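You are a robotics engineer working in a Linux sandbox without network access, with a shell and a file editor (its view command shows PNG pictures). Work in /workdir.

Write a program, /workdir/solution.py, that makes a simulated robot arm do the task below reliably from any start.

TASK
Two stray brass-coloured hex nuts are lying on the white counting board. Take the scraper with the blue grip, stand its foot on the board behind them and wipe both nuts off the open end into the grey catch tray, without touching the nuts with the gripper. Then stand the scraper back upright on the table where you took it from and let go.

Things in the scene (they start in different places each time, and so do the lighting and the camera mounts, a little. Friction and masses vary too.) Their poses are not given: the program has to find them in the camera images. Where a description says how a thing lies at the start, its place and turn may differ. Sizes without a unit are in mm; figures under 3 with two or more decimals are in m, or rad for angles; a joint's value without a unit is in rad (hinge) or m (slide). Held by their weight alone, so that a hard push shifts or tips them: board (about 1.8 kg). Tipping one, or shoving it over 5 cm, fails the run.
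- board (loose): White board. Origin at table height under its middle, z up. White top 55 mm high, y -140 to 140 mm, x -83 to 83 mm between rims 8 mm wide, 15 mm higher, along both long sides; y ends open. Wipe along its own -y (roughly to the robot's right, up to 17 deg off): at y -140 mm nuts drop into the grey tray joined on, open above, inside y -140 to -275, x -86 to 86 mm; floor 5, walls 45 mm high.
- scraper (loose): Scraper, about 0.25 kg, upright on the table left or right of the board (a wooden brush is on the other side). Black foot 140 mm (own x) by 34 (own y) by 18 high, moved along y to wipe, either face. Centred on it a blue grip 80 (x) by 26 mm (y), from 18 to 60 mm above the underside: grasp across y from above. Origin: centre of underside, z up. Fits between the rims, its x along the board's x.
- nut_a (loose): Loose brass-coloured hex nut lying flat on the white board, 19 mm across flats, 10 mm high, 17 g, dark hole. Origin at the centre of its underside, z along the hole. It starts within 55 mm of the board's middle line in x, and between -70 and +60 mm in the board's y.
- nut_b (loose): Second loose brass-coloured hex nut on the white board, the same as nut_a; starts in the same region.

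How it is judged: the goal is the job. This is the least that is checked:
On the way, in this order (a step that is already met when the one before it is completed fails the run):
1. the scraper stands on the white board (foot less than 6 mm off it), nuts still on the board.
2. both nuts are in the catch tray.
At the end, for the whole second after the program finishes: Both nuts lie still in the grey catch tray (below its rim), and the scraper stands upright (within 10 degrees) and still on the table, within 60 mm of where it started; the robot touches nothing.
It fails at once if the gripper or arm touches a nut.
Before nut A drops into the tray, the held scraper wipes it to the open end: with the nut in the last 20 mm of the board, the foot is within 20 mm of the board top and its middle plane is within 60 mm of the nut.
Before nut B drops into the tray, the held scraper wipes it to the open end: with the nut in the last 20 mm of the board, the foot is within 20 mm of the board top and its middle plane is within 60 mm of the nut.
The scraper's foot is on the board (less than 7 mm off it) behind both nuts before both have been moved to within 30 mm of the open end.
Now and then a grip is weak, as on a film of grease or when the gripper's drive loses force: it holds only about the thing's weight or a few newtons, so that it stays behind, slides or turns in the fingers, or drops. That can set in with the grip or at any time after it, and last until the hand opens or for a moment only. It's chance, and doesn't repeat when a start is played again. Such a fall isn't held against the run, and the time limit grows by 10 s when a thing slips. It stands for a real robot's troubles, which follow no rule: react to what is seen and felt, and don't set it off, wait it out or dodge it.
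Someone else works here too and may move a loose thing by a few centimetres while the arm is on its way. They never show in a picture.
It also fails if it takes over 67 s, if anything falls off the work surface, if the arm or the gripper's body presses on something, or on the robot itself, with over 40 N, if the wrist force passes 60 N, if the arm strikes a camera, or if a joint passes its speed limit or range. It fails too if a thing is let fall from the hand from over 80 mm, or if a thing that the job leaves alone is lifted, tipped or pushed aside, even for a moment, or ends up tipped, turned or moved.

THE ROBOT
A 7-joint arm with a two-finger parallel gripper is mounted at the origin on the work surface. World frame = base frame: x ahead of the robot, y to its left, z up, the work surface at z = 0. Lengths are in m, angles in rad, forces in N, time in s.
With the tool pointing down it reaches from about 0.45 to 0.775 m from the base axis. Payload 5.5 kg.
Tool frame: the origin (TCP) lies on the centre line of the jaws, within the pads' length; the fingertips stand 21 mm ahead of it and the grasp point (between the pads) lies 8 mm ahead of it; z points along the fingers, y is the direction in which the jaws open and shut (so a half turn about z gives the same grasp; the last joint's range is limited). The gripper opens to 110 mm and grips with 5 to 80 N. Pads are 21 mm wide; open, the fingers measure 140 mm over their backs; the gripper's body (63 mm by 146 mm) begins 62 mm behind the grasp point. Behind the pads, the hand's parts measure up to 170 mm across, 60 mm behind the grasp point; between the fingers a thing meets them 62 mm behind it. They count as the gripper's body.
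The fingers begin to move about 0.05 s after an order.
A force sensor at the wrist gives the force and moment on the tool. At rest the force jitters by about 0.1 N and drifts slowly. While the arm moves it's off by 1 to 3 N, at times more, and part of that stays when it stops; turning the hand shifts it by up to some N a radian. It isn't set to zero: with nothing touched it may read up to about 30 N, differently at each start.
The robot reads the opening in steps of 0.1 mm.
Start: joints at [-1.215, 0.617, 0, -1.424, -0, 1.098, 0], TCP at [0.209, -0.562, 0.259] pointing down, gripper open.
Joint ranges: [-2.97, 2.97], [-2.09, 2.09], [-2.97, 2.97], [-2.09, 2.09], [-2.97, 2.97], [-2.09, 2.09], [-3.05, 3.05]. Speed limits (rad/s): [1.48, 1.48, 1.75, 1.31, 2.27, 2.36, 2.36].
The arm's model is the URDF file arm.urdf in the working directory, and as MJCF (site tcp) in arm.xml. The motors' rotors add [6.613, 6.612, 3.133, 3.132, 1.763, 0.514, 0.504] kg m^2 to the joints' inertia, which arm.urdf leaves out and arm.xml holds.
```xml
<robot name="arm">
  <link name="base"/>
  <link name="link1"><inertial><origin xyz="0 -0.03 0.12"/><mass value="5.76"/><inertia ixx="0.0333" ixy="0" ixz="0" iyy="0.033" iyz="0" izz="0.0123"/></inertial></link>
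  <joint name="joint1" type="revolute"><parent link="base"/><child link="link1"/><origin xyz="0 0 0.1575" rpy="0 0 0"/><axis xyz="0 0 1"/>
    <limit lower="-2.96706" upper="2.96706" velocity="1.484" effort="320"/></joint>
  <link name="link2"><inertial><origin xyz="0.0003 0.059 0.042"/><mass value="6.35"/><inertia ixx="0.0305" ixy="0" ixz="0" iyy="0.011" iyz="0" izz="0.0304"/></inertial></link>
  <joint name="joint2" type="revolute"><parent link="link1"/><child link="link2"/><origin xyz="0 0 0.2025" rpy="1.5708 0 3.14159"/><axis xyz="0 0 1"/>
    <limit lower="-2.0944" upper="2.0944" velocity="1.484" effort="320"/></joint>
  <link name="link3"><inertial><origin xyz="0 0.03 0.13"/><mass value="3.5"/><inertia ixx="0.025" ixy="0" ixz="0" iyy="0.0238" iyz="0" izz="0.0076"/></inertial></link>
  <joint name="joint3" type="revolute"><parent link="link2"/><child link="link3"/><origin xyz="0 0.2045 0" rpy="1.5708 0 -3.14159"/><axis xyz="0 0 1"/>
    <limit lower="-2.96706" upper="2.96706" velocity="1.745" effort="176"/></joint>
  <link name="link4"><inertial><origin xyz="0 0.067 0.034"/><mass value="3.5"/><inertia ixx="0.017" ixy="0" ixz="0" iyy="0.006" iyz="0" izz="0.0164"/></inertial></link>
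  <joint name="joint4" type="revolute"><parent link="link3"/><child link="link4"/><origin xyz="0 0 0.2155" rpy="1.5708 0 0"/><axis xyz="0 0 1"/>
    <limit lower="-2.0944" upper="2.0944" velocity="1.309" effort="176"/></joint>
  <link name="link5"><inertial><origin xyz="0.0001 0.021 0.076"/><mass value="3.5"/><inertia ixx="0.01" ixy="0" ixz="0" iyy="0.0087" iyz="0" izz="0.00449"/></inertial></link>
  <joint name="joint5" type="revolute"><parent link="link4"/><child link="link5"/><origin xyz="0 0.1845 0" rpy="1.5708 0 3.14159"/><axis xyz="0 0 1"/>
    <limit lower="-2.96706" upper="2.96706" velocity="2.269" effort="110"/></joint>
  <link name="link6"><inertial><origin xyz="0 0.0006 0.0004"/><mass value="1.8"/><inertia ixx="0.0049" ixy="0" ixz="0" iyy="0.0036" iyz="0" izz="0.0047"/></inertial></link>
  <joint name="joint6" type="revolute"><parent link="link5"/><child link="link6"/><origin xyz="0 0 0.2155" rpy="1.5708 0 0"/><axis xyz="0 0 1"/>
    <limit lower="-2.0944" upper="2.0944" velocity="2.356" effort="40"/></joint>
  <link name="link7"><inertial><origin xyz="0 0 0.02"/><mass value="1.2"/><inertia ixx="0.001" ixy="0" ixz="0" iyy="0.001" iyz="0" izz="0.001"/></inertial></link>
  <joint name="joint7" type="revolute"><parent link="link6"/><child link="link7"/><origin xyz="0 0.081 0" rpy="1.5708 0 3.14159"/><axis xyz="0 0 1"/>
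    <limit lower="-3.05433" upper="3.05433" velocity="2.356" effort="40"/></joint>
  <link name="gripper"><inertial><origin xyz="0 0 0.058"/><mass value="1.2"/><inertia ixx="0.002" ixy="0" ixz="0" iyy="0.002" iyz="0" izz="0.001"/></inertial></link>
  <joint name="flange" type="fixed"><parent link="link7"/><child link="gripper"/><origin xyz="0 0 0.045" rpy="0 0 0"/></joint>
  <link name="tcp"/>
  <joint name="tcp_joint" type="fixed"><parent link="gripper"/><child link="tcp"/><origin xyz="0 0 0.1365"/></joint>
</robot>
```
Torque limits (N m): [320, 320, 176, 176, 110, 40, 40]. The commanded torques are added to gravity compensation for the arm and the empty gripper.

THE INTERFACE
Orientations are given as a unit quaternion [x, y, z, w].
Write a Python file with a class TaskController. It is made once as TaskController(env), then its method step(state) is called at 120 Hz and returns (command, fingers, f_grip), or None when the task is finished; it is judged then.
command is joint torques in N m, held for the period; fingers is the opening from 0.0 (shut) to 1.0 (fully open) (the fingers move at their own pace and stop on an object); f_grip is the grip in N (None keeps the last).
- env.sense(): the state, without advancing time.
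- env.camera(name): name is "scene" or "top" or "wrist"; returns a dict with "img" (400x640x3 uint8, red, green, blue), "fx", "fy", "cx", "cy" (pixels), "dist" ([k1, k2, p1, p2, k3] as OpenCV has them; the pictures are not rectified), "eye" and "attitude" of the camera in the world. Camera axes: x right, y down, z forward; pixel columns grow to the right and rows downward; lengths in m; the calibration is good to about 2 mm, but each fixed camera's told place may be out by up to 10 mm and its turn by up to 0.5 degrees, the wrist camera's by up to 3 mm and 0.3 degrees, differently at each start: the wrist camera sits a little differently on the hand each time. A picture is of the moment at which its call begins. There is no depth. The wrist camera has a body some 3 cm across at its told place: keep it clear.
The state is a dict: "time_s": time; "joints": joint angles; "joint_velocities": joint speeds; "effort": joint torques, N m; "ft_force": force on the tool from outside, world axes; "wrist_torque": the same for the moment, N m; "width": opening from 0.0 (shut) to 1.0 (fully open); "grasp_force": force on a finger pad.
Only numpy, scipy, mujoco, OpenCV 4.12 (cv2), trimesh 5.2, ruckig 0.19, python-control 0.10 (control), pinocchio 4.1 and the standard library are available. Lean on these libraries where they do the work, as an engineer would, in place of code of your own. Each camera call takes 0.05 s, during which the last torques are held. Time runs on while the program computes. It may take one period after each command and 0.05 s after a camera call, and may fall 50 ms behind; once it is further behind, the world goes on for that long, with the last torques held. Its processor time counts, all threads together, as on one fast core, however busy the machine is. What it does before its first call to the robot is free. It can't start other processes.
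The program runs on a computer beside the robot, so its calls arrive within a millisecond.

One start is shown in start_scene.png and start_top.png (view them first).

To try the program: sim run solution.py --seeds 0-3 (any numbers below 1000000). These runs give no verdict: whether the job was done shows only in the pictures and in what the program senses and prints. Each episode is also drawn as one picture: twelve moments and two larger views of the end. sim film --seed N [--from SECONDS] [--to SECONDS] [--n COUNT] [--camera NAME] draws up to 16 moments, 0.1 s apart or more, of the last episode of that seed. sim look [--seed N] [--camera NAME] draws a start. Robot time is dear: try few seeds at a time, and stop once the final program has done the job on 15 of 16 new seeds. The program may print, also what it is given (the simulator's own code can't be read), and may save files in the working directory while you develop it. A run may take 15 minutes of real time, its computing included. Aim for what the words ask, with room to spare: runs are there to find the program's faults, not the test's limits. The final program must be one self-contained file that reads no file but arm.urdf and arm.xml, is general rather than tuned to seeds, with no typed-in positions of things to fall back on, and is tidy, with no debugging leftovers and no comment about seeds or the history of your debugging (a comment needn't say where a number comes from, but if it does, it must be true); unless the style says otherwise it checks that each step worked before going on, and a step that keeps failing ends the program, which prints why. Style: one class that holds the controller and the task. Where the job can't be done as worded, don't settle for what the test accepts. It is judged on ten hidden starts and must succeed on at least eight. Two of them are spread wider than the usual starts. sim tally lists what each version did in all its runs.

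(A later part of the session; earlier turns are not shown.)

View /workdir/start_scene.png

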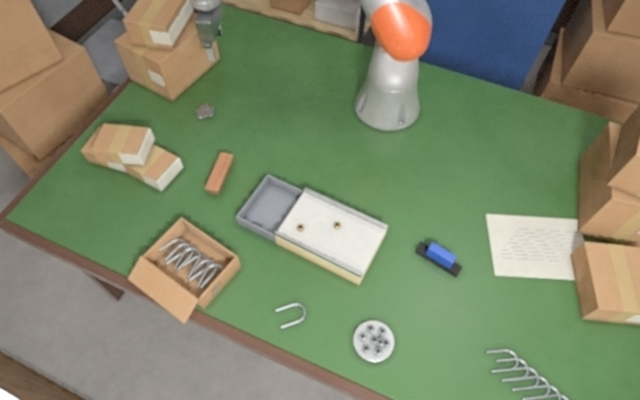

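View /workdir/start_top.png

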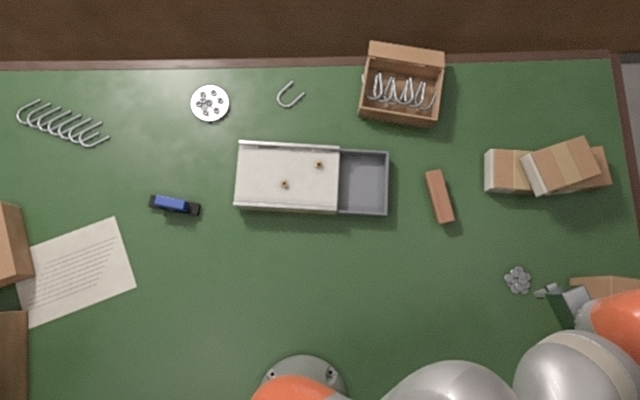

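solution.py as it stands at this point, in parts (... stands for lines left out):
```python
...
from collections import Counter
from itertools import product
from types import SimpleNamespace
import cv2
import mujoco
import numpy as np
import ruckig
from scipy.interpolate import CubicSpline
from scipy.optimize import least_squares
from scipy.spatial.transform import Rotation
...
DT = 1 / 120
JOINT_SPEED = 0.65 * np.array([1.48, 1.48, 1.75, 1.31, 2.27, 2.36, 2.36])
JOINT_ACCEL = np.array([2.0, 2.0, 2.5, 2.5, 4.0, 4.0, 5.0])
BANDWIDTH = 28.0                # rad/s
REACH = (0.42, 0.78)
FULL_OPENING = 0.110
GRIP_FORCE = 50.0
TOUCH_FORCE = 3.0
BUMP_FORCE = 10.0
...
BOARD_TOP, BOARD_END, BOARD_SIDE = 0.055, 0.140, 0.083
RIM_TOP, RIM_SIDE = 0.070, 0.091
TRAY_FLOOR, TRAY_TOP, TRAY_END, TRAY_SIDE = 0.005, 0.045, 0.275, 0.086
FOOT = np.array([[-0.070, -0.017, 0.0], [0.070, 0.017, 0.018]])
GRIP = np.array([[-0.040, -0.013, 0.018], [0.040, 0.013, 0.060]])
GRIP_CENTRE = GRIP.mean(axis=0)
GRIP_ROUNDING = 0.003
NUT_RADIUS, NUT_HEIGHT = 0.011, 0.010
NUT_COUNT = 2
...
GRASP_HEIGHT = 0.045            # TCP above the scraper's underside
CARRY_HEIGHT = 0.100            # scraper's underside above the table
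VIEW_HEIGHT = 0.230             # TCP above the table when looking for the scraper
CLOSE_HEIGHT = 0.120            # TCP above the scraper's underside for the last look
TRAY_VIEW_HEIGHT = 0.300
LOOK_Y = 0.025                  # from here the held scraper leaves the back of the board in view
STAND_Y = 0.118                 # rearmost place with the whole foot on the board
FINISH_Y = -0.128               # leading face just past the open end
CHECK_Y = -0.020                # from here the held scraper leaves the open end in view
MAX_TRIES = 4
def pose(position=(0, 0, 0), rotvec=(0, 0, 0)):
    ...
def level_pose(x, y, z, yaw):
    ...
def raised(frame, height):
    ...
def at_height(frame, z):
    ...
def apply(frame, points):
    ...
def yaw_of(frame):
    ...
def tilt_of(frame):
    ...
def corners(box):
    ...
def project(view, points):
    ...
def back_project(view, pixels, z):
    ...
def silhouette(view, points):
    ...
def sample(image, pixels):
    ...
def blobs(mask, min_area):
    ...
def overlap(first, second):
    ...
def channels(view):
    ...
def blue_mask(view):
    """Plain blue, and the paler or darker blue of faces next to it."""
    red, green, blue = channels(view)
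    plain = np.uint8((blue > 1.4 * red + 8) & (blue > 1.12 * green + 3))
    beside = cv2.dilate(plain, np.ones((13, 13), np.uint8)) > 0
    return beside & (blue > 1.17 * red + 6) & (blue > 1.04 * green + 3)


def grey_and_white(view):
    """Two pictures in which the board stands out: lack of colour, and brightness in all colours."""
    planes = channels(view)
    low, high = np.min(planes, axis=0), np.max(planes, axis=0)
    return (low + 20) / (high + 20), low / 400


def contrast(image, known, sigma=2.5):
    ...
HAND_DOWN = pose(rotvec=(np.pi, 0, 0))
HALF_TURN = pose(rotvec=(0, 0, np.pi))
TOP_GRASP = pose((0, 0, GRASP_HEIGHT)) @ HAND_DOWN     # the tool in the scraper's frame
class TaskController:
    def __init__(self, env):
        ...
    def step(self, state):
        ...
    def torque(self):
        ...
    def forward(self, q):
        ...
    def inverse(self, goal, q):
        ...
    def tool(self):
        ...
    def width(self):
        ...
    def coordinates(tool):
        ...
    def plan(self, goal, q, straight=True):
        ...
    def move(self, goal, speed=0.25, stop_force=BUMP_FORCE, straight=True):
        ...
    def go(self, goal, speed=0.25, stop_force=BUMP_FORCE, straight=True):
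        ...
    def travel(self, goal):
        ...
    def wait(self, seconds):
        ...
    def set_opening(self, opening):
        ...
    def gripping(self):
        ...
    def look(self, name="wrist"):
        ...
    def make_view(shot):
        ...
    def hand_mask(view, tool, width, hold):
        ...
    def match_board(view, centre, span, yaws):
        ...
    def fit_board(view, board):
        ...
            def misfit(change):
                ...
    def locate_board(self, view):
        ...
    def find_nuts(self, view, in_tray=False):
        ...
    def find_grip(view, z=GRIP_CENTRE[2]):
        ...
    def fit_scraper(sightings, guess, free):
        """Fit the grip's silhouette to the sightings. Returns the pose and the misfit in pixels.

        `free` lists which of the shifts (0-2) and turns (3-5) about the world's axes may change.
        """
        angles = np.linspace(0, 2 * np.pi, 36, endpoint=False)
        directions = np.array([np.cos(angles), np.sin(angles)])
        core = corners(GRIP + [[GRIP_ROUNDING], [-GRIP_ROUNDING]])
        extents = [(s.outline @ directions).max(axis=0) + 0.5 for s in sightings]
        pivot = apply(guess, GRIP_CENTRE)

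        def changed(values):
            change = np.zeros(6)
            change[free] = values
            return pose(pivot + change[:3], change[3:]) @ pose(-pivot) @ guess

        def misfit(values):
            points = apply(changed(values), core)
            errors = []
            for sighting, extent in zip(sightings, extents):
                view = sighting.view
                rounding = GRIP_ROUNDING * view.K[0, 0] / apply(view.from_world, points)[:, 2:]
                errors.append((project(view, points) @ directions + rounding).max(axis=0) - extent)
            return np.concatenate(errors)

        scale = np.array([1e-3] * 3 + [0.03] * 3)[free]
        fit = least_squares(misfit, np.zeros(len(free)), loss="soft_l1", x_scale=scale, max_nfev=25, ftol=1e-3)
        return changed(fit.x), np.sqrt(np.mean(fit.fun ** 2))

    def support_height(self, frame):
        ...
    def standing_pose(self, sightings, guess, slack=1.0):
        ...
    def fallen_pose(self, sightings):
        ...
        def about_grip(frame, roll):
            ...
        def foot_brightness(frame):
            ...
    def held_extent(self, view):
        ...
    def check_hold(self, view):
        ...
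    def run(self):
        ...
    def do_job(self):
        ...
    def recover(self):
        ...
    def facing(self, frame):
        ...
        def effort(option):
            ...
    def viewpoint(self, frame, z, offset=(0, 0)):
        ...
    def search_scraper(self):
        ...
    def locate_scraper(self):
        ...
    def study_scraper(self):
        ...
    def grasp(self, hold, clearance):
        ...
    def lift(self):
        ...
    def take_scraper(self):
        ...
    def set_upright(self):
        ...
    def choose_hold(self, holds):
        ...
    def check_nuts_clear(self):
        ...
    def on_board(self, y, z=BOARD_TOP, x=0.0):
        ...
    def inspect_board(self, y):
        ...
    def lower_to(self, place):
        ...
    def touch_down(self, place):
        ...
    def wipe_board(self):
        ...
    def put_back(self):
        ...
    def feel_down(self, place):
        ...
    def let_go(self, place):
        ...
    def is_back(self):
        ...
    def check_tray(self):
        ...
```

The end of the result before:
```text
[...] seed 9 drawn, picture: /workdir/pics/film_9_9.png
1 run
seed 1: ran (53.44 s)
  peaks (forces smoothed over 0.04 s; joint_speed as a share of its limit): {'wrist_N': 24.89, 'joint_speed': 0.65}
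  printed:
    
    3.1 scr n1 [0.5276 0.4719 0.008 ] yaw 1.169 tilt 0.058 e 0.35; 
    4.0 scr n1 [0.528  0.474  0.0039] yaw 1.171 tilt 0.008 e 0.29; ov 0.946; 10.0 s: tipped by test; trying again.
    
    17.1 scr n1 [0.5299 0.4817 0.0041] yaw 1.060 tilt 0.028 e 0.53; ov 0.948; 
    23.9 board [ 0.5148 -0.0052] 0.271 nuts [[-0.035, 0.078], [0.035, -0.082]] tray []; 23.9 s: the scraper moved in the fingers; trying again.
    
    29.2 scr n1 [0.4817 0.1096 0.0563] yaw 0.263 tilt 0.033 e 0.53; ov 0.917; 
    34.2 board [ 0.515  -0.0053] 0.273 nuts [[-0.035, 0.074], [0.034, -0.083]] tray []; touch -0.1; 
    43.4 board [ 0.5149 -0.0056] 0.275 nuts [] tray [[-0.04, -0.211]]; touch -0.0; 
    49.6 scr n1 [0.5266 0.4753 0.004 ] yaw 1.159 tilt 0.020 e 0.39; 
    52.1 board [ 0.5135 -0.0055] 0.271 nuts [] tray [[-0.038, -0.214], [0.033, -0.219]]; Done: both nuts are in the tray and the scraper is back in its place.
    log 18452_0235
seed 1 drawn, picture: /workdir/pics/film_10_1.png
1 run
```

```bash
cd /workdir; cat > t4.py <<'E'
import pickle,glob,sys
from solution import *
I=[]
for name,ts in (('18321_0814',[5.2,9.3,14.6,15.6,16.5,17.4,20]),('18452_0235',[19.5,23.9]),('18236_0820',[11.6,12.5,13.5])):
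    V,L=pickle.load(open(f'data/r{name}.pkl','rb'))
    for t0 in ts:
        t,n,v,tool,hold=min(V,key=lambda x:abs(x[0]-t0))
        i=v.img[...,::-1].copy()
        for o in blobs(blue_mask(v),10): i[o[::2,1],o[::2,0]]=(0,255,255)
        cv2.putText(i,f'{t:.1f}',(5,20),0,.7,(0,0,255),2);I.append(i)
cv2.imwrite('m2.png',np.vstack([np.hstack(I[k:k+3]) for k in (0,3,6,9)]))
E
python t4.py
```

View /workdir/m2.png

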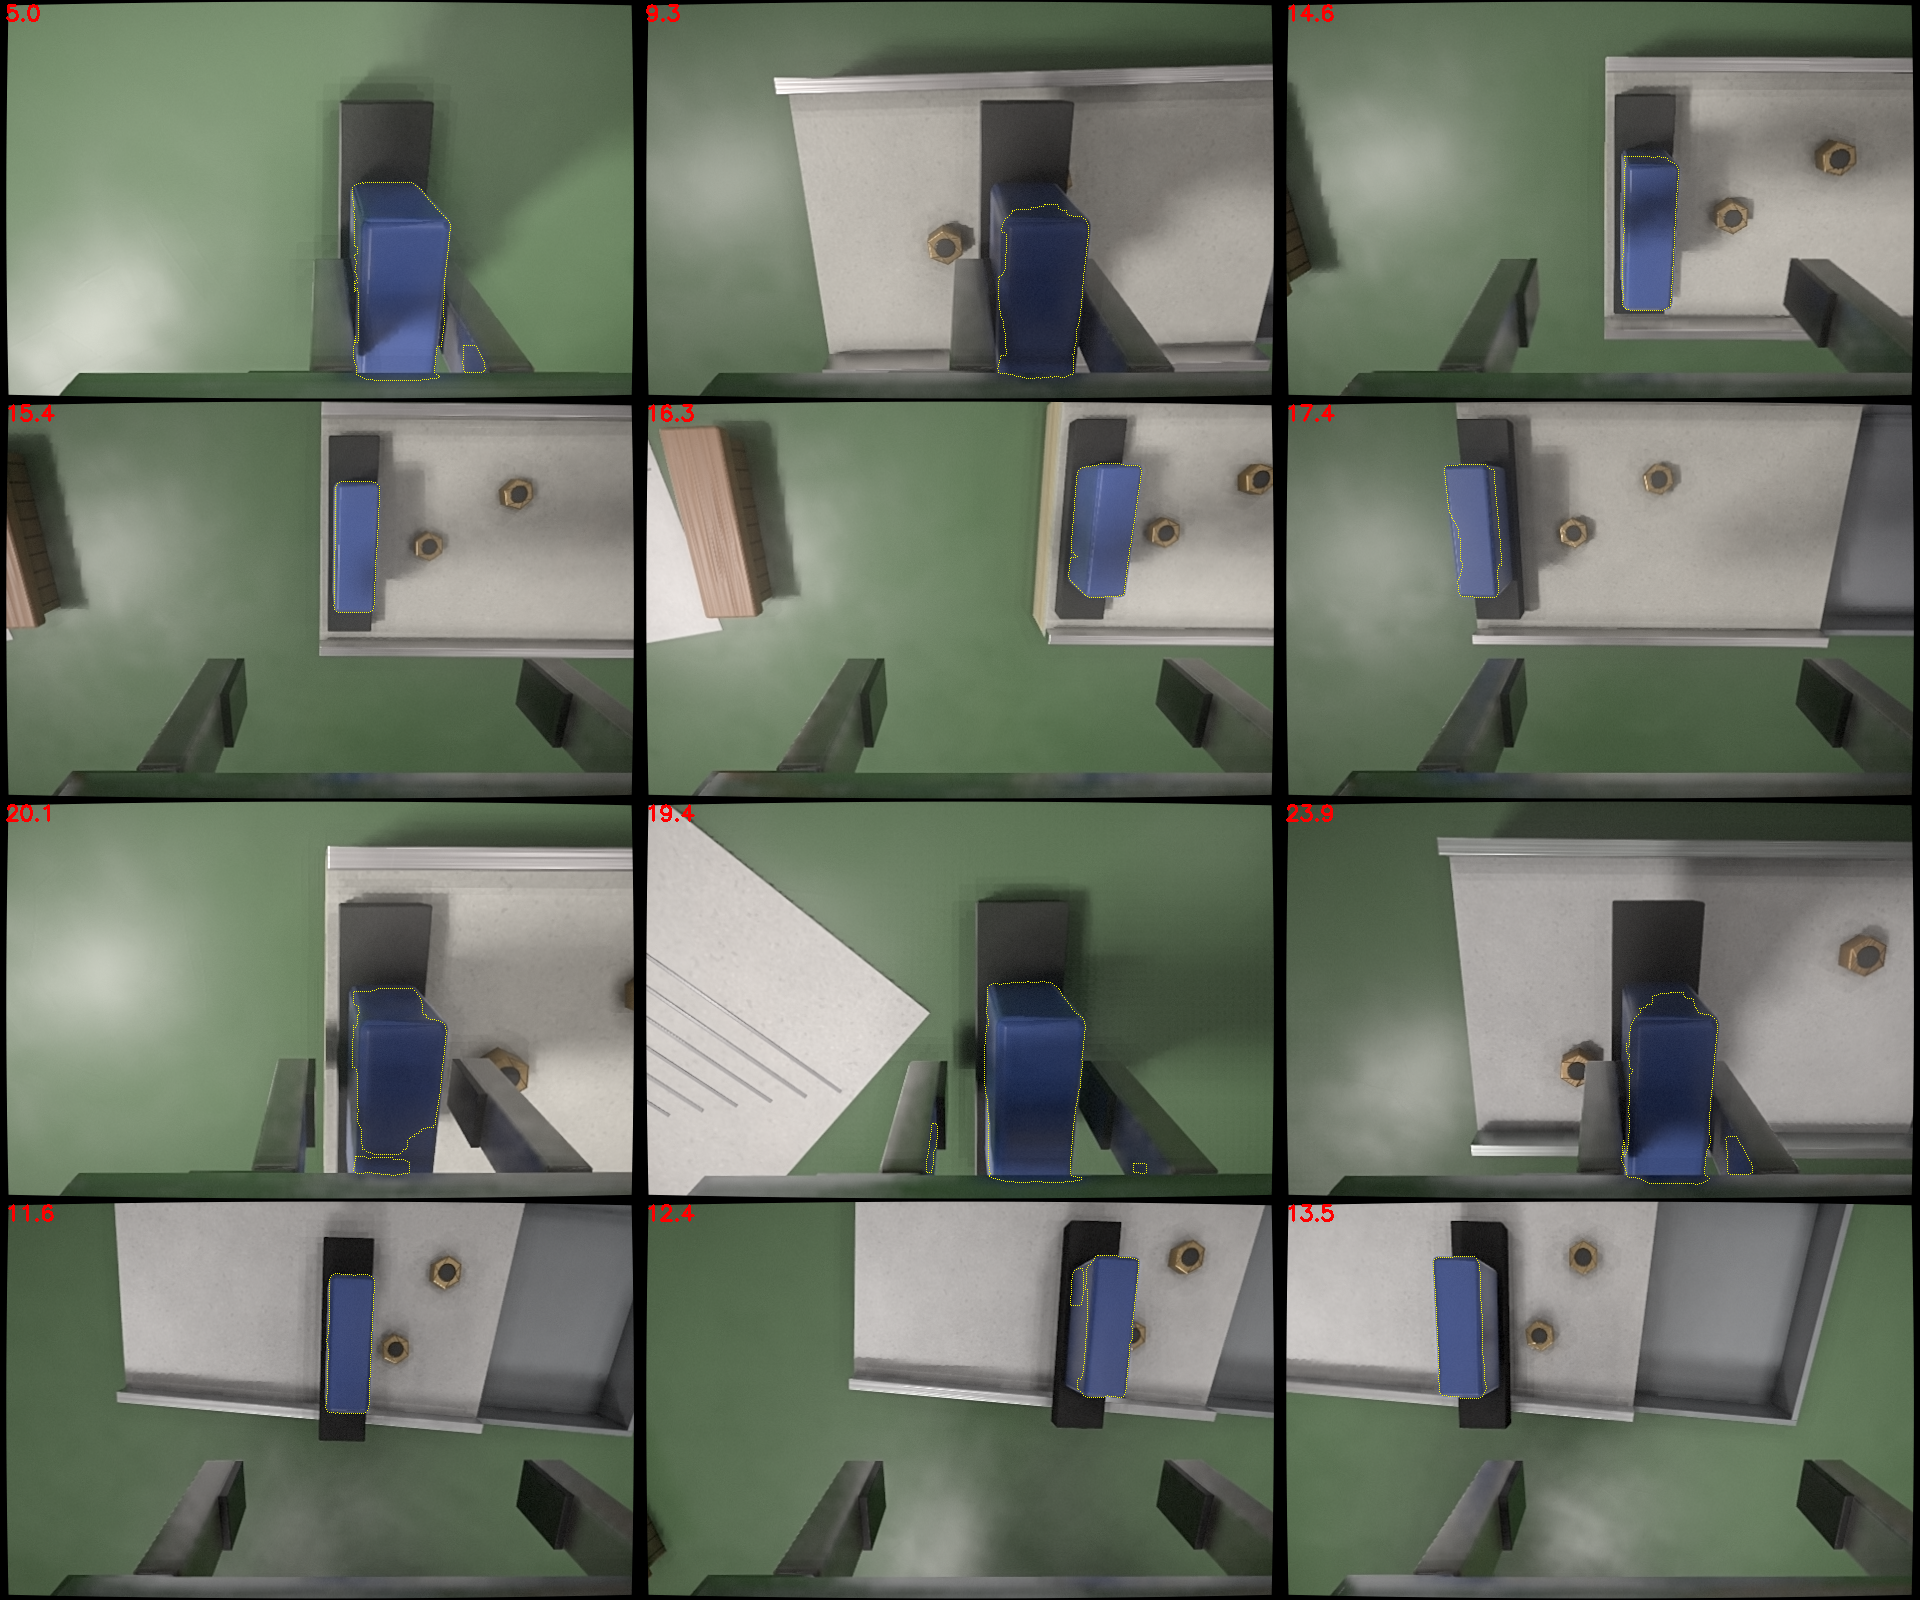

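```bash
cd /workdir; cat > t5.py <<'E'
import pickle,glob,sys
from solution import *
I=[]
for name,ts in (('18321_0814',[9.3,14.6,17.4,20]),('18452_0235',[23.9]),('18236_0820',[12.5,13.5]),('18131_0060',[2.8,19.7])):
    V,L=pickle.load(open(f'data/r{name}.pkl','rb'))
    for t0 in ts:
        t,n,v,tool,hold=min(V,key=lambda x:abs(x[0]-t0))
        r,g,b=channels(v); q=(b+15)/(np.maximum(r,g)+15)
        I.append(cv2.applyColorMap(np.uint8(np.clip((q-.9)/.5,0,1)*255),cv2.COLORMAP_JET))
bar=cv2.applyColorMap(np.uint8(np.tile(np.linspace(0,255,1920),(30,1))),cv2.COLORMAP_JET)
for k in range(10): cv2.putText(bar,f'|{.9+.05*k:.2f}',(192*k,22),0,.7,(255,255,255),2)
cv2.imwrite('m2.png',np.vstack([np.hstack(I[k:k+3]) for k in (0,3,6)]+[bar]))
E
python t5.py
```

View /workdir/m2.png

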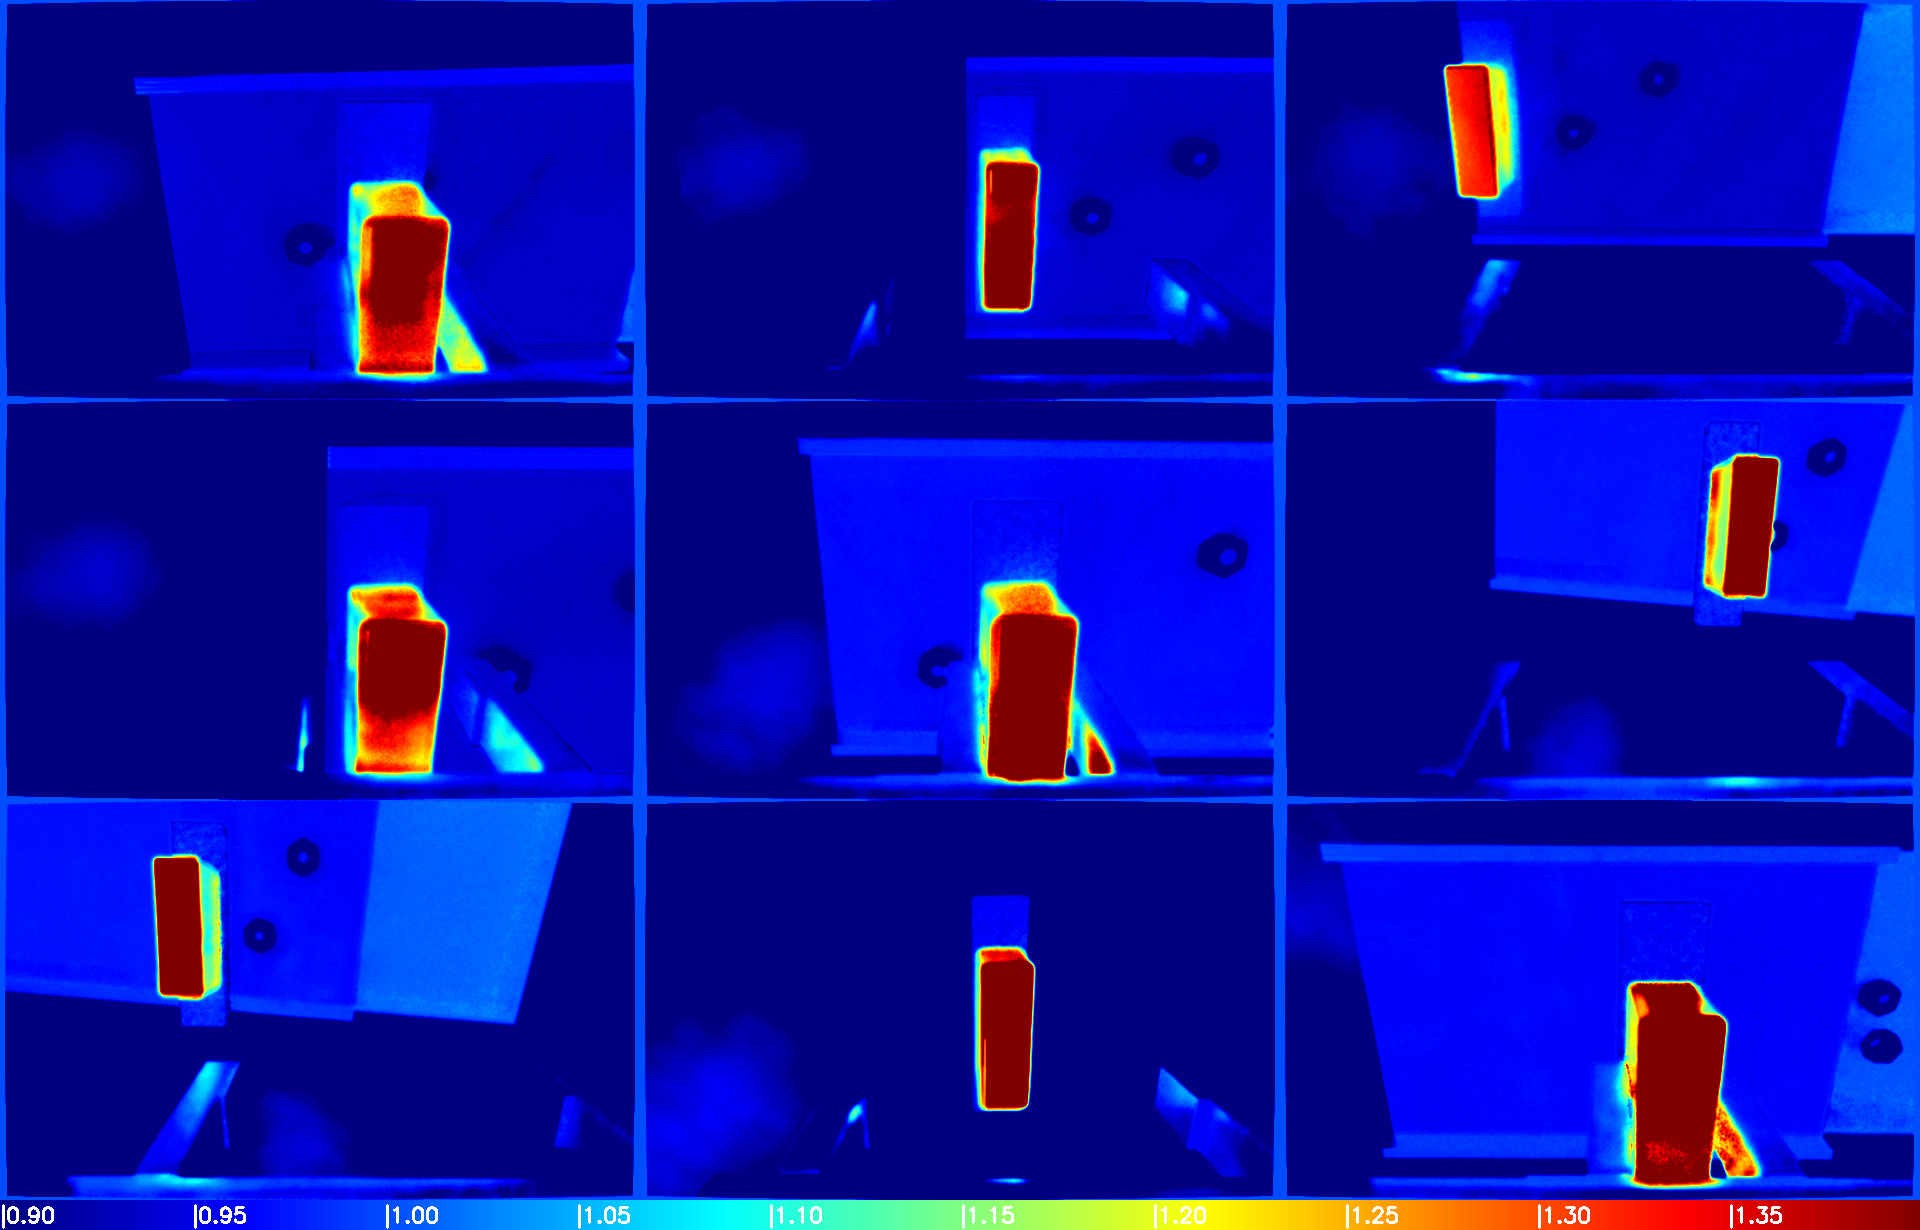

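```bash
cd /workdir; python - <<'E'
s=open('solution.py').read()
a=s.index('    """Plain blue, and');b=s.index("def grey_and_white")
s=s[:a]+'''    """Patches of plain blue, together with the paler or darker blue faces joined to them."""
    red, green, blue = channels(view)
    blueness = (blue + 15) / (np.maximum(red, green) + 15)
    threshold = max(1.08, np.percentile(blueness[::4, ::4], 75) + 0.05)
    count, labels = cv2.connectedComponents(np.uint8(blueness > threshold))
    plain = np.bincount(labels[blueness > threshold + 0.12], minlength=count) > 15
    return plain[labels]


'''+s[b:]
s=s.replace(".max(axis=0) + 0.5 for",".max(axis=0) for")
open('solution.py','w').write(s)
E
cat > t6.py <<'E'
import pickle,glob,sys
from solution import *
class T(TaskController):
    tool=None
me=T.__new__(T)
for f in sorted(glob.glob('data/r*')):
    V,L=pickle.load(open(f,'rb')); print('\n',f); ref=None; last=[]
    for t,n,v,tool,hold in V:
        me.tool=tool
        if hold is not None:
            e=me.held_extent(v)
            if ref is None: ref=e
            print(e-ref,end=''); last=[]
        else:
            ref=None; g=T.find_grip(v)
            if g and g.whole and n=='wrist':
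                p,_=T.fit_scraper([g],g.rough,[0,1,2,5]); q,e=T.fit_scraper([g],p,[0,1,2,3,4,5]); print(f'\n {t:.1f} h{tool[2,3]:.2f}',q[:3,3].round(4),f'{yaw_of(q):.3f} tilt {tilt_of(q):.3f} e {e:.2f}',end=' ')
                last=(last+[g])[-3:] if tool[2,3]>.2 else []
                if len(last)==3: q,e=T.fit_scraper(last,q,[0,1,2,3,4,5]); print('  3v',q[:3,3].round(4),f'tilt {tilt_of(q):.3f} e {e:.2f}',end='')
            elif n=='top' and t<.25: print('top',g.rough[:2,3],end='')
E
python t6.py
```

```text

 data/r18131_0060.pkl
top [ 0.58154346 -0.32250671]
 1.8 h0.23 [ 0.5751 -0.3226  0.0091] 2.341 tilt 0.015 e 0.46 
 2.8 h0.12 [ 0.576  -0.3231  0.0039] 2.345 tilt 0.037 e 0.43 [0 0][0 0][ 0 -1][1 1][0 1][1 1][1 1][1 1][ 0 -1]
 25.9 h0.12 [ 0.5752 -0.3229  0.0041] 2.341 tilt 0.011 e 0.49 
 data/r18131_0362.pkl
top [ 0.42849457 -0.49716   ]
 1.5 h0.23 [ 0.436  -0.4998  0.009 ] 2.933 tilt 0.008 e 0.43 
 2.4 h0.12 [ 0.4378 -0.5005  0.0036] 2.932 tilt 0.053 e 0.41 [0 0][1 0][1 0][1 0][1 0][1 1][1 1][1 1][1 0]
 25.9 h0.12 [ 0.4373 -0.5006  0.0037] 2.927 tilt 0.037 e 0.47 
 data/r18131_0735.pkl
top [0.57773071 0.42036859]
 3.0 h0.23 [0.5785 0.4283 0.009 ] 1.668 tilt 0.028 e 0.39 
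 3.9 h0.12 [0.5775 0.4296 0.0035] 1.666 tilt 0.036 e 0.59 [0 0][0 0][0 0][0 1][0 0][0 1][0 1][0 1][0 1]
 24.8 h0.12 [0.5776 0.4304 0.0038] 1.664 tilt 0.057 e 0.49 
 data/r18131_1825.pkl
top [0.46413852 0.32560501]
 2.9 h0.23 [0.4678 0.3266 0.0046] 1.163 tilt 0.032 e 0.38 
 3.8 h0.12 [0.4682 0.3283 0.0017] 1.159 tilt 0.037 e 0.61 [0 0][0 0][1 0][1 0][1 0][2 0][1 0][2 0][1 0]
 24.8 h0.12 [0.4676 0.3281 0.0012] 1.153 tilt 0.029 e 0.59 
 data/r18236_0820.pkl
top [ 0.38550098 -0.3420835 ]
 1.6 h0.23 [ 0.3849 -0.3398  0.0107] 3.100 tilt 0.045 e 0.36 
 2.5 h0.12 [ 0.3864 -0.3391  0.0057] 3.098 tilt 0.027 e 0.41 [0 0][-1  0][-1  0]
 10.8 h0.23 [0.5924 0.0067 0.0696] -0.002 tilt 0.094 e 0.45 
 11.6 h0.23 [0.5892 0.0029 0.073 ] -0.008 tilt 0.154 e 0.38 
 12.4 h0.23 [0.59   0.0072 0.0711] -0.001 tilt 0.129 e 0.51   3v [0.5904 0.007  0.0697] tilt 0.131 e 0.96
 13.5 h0.23 [0.5887 0.0015 0.071 ] 3.141 tilt 0.147 e 0.79   3v [0.5886 0.0041 0.0679] tilt 0.148 e 1.64
 14.6 h0.23 [5.966e-01 2.000e-04 7.400e-02] 0.002 tilt 0.075 e 0.34   3v [0.5887 0.0051 0.0678] tilt 0.147 e 1.59
 15.4 h0.18 [0.5916 0.0046 0.0692] -0.011 tilt 0.099 e 0.49 
 16.3 h0.23 [0.589  0.0047 0.0725] -0.006 tilt 0.152 e 0.46 
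 17.1 h0.23 [0.5903 0.0068 0.0709] -0.001 tilt 0.122 e 0.56 
 18.2 h0.23 [0.5893 0.0017 0.0713] 3.138 tilt 0.137 e 0.74   3v [0.5889 0.0041 0.0676] tilt 0.142 e 1.59
 19.4 h0.23 [ 5.973e-01 -1.000e-04  7.460e-02] 0.007 tilt 0.084 e 0.41   3v [0.589  0.0046 0.0676] tilt 0.142 e 1.59
 20.2 h0.17 [0.5914 0.0046 0.0692] -0.009 tilt 0.107 e 0.49 
 21.0 h0.23 [0.5896 0.0047 0.0724] -0.005 tilt 0.140 e 0.40 
 21.8 h0.23 [0.59   0.0071 0.0711] -0.005 tilt 0.130 e 0.55 
 22.9 h0.23 [0.5895 0.0012 0.0715] 3.135 tilt 0.131 e 0.67   3v [0.5889 0.0042 0.0677] tilt 0.142 e 1.63
 24.1 h0.23 [0.5972 0.     0.0745] 0.008 tilt 0.083 e 0.41   3v [0.5891 0.005  0.0676] tilt 0.141 e 1.66
 24.9 h0.18 [0.5917 0.0043 0.0694] -0.007 tilt 0.100 e 0.45 
 25.8 h0.23 [0.5891 0.005  0.0728] -0.007 tilt 0.150 e 0.36 
 26.6 h0.23 [0.5901 0.0073 0.0707] -0.004 tilt 0.129 e 0.52 
 27.7 h0.23 [0.5893 0.0015 0.0712] 3.137 tilt 0.136 e 0.75   3v [0.5892 0.0052 0.0676] tilt 0.140 e 1.66
 data/r18321_0814.pkl
top [ 0.38532764 -0.45162854]
 1.4 h0.23 [ 0.3774 -0.4591  0.0052] 2.636 tilt 0.032 e 0.41 
 2.4 h0.12 [ 0.3795 -0.4595  0.0039] 2.644 tilt 0.042 e 0.45 [0 0][0 0][ 1 -1][ 1 -1]
 14.6 h0.17 [0.4764 0.1433 0.0589] 0.170 tilt 0.025 e 0.39 
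 15.4 h0.23 [0.4738 0.1443 0.0611] 0.167 tilt 0.045 e 0.34 
 16.3 h0.23 [0.4761 0.1455 0.0597] 0.172 tilt 0.016 e 0.62 
 17.4 h0.23 [0.4772 0.142  0.0585] 0.164 tilt 0.037 e 0.56   3v [0.4767 0.1441 0.0569] tilt 0.036 e 1.18[0 0][0 0][ 0 -2][ 0 -1]
 28.2 h0.17 [0.4745 0.1433 0.0582] 0.164 tilt 0.010 e 0.27 
 29.0 h0.23 [0.4739 0.1434 0.0617] 0.169 tilt 0.025 e 0.31 
 29.9 h0.23 [0.4752 0.1454 0.0596] 0.172 tilt 0.024 e 0.58 
 31.0 h0.23 [0.4759 0.1417 0.0585] 0.161 tilt 0.035 e 0.55   3v [0.4755 0.1438 0.0571] tilt 0.035 e 1.13[0 0][-1  0][-1 -1][0 0]
 41.7 h0.17 [0.4743 0.1432 0.0582] 0.163 tilt 0.009 e 0.32 
 42.5 h0.23 [0.4739 0.1436 0.0615] 0.169 tilt 0.025 e 0.36 
 43.4 h0.23 [0.4751 0.1456 0.0596] 0.170 tilt 0.024 e 0.61 
 44.5 h0.23 [0.4763 0.1419 0.0587] 0.159 tilt 0.039 e 0.51   3v [0.476  0.1439 0.0571] tilt 0.046 e 1.13[0 0][1 0][ 0 -1][0 0]
 data/r18452_0235.pkl
top [0.52475116 0.48428967]
 3.1 h0.23 [0.5257 0.4739 0.0086] 1.176 tilt 0.039 e 0.32 
 4.0 h0.12 [0.5273 0.4754 0.0045] 1.173 tilt 0.014 e 0.46 [0 0][0 0][ 2 -1]
 17.1 h0.12 [0.5298 0.4829 0.0056] 1.068 tilt 0.030 e 0.94 [0 0][1 0][2 0][1 0]
 29.2 h0.17 [0.4853 0.1107 0.0604] 0.270 tilt 0.032 e 0.68 [0 0][ 0 -1][ 0 -1][ 1 -1][0 0][0 0][0 0][0 0][ 1 -1]
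 49.6 h0.12 [0.5268 0.4782 0.0053] 1.162 tilt 0.043 e 0.55
```

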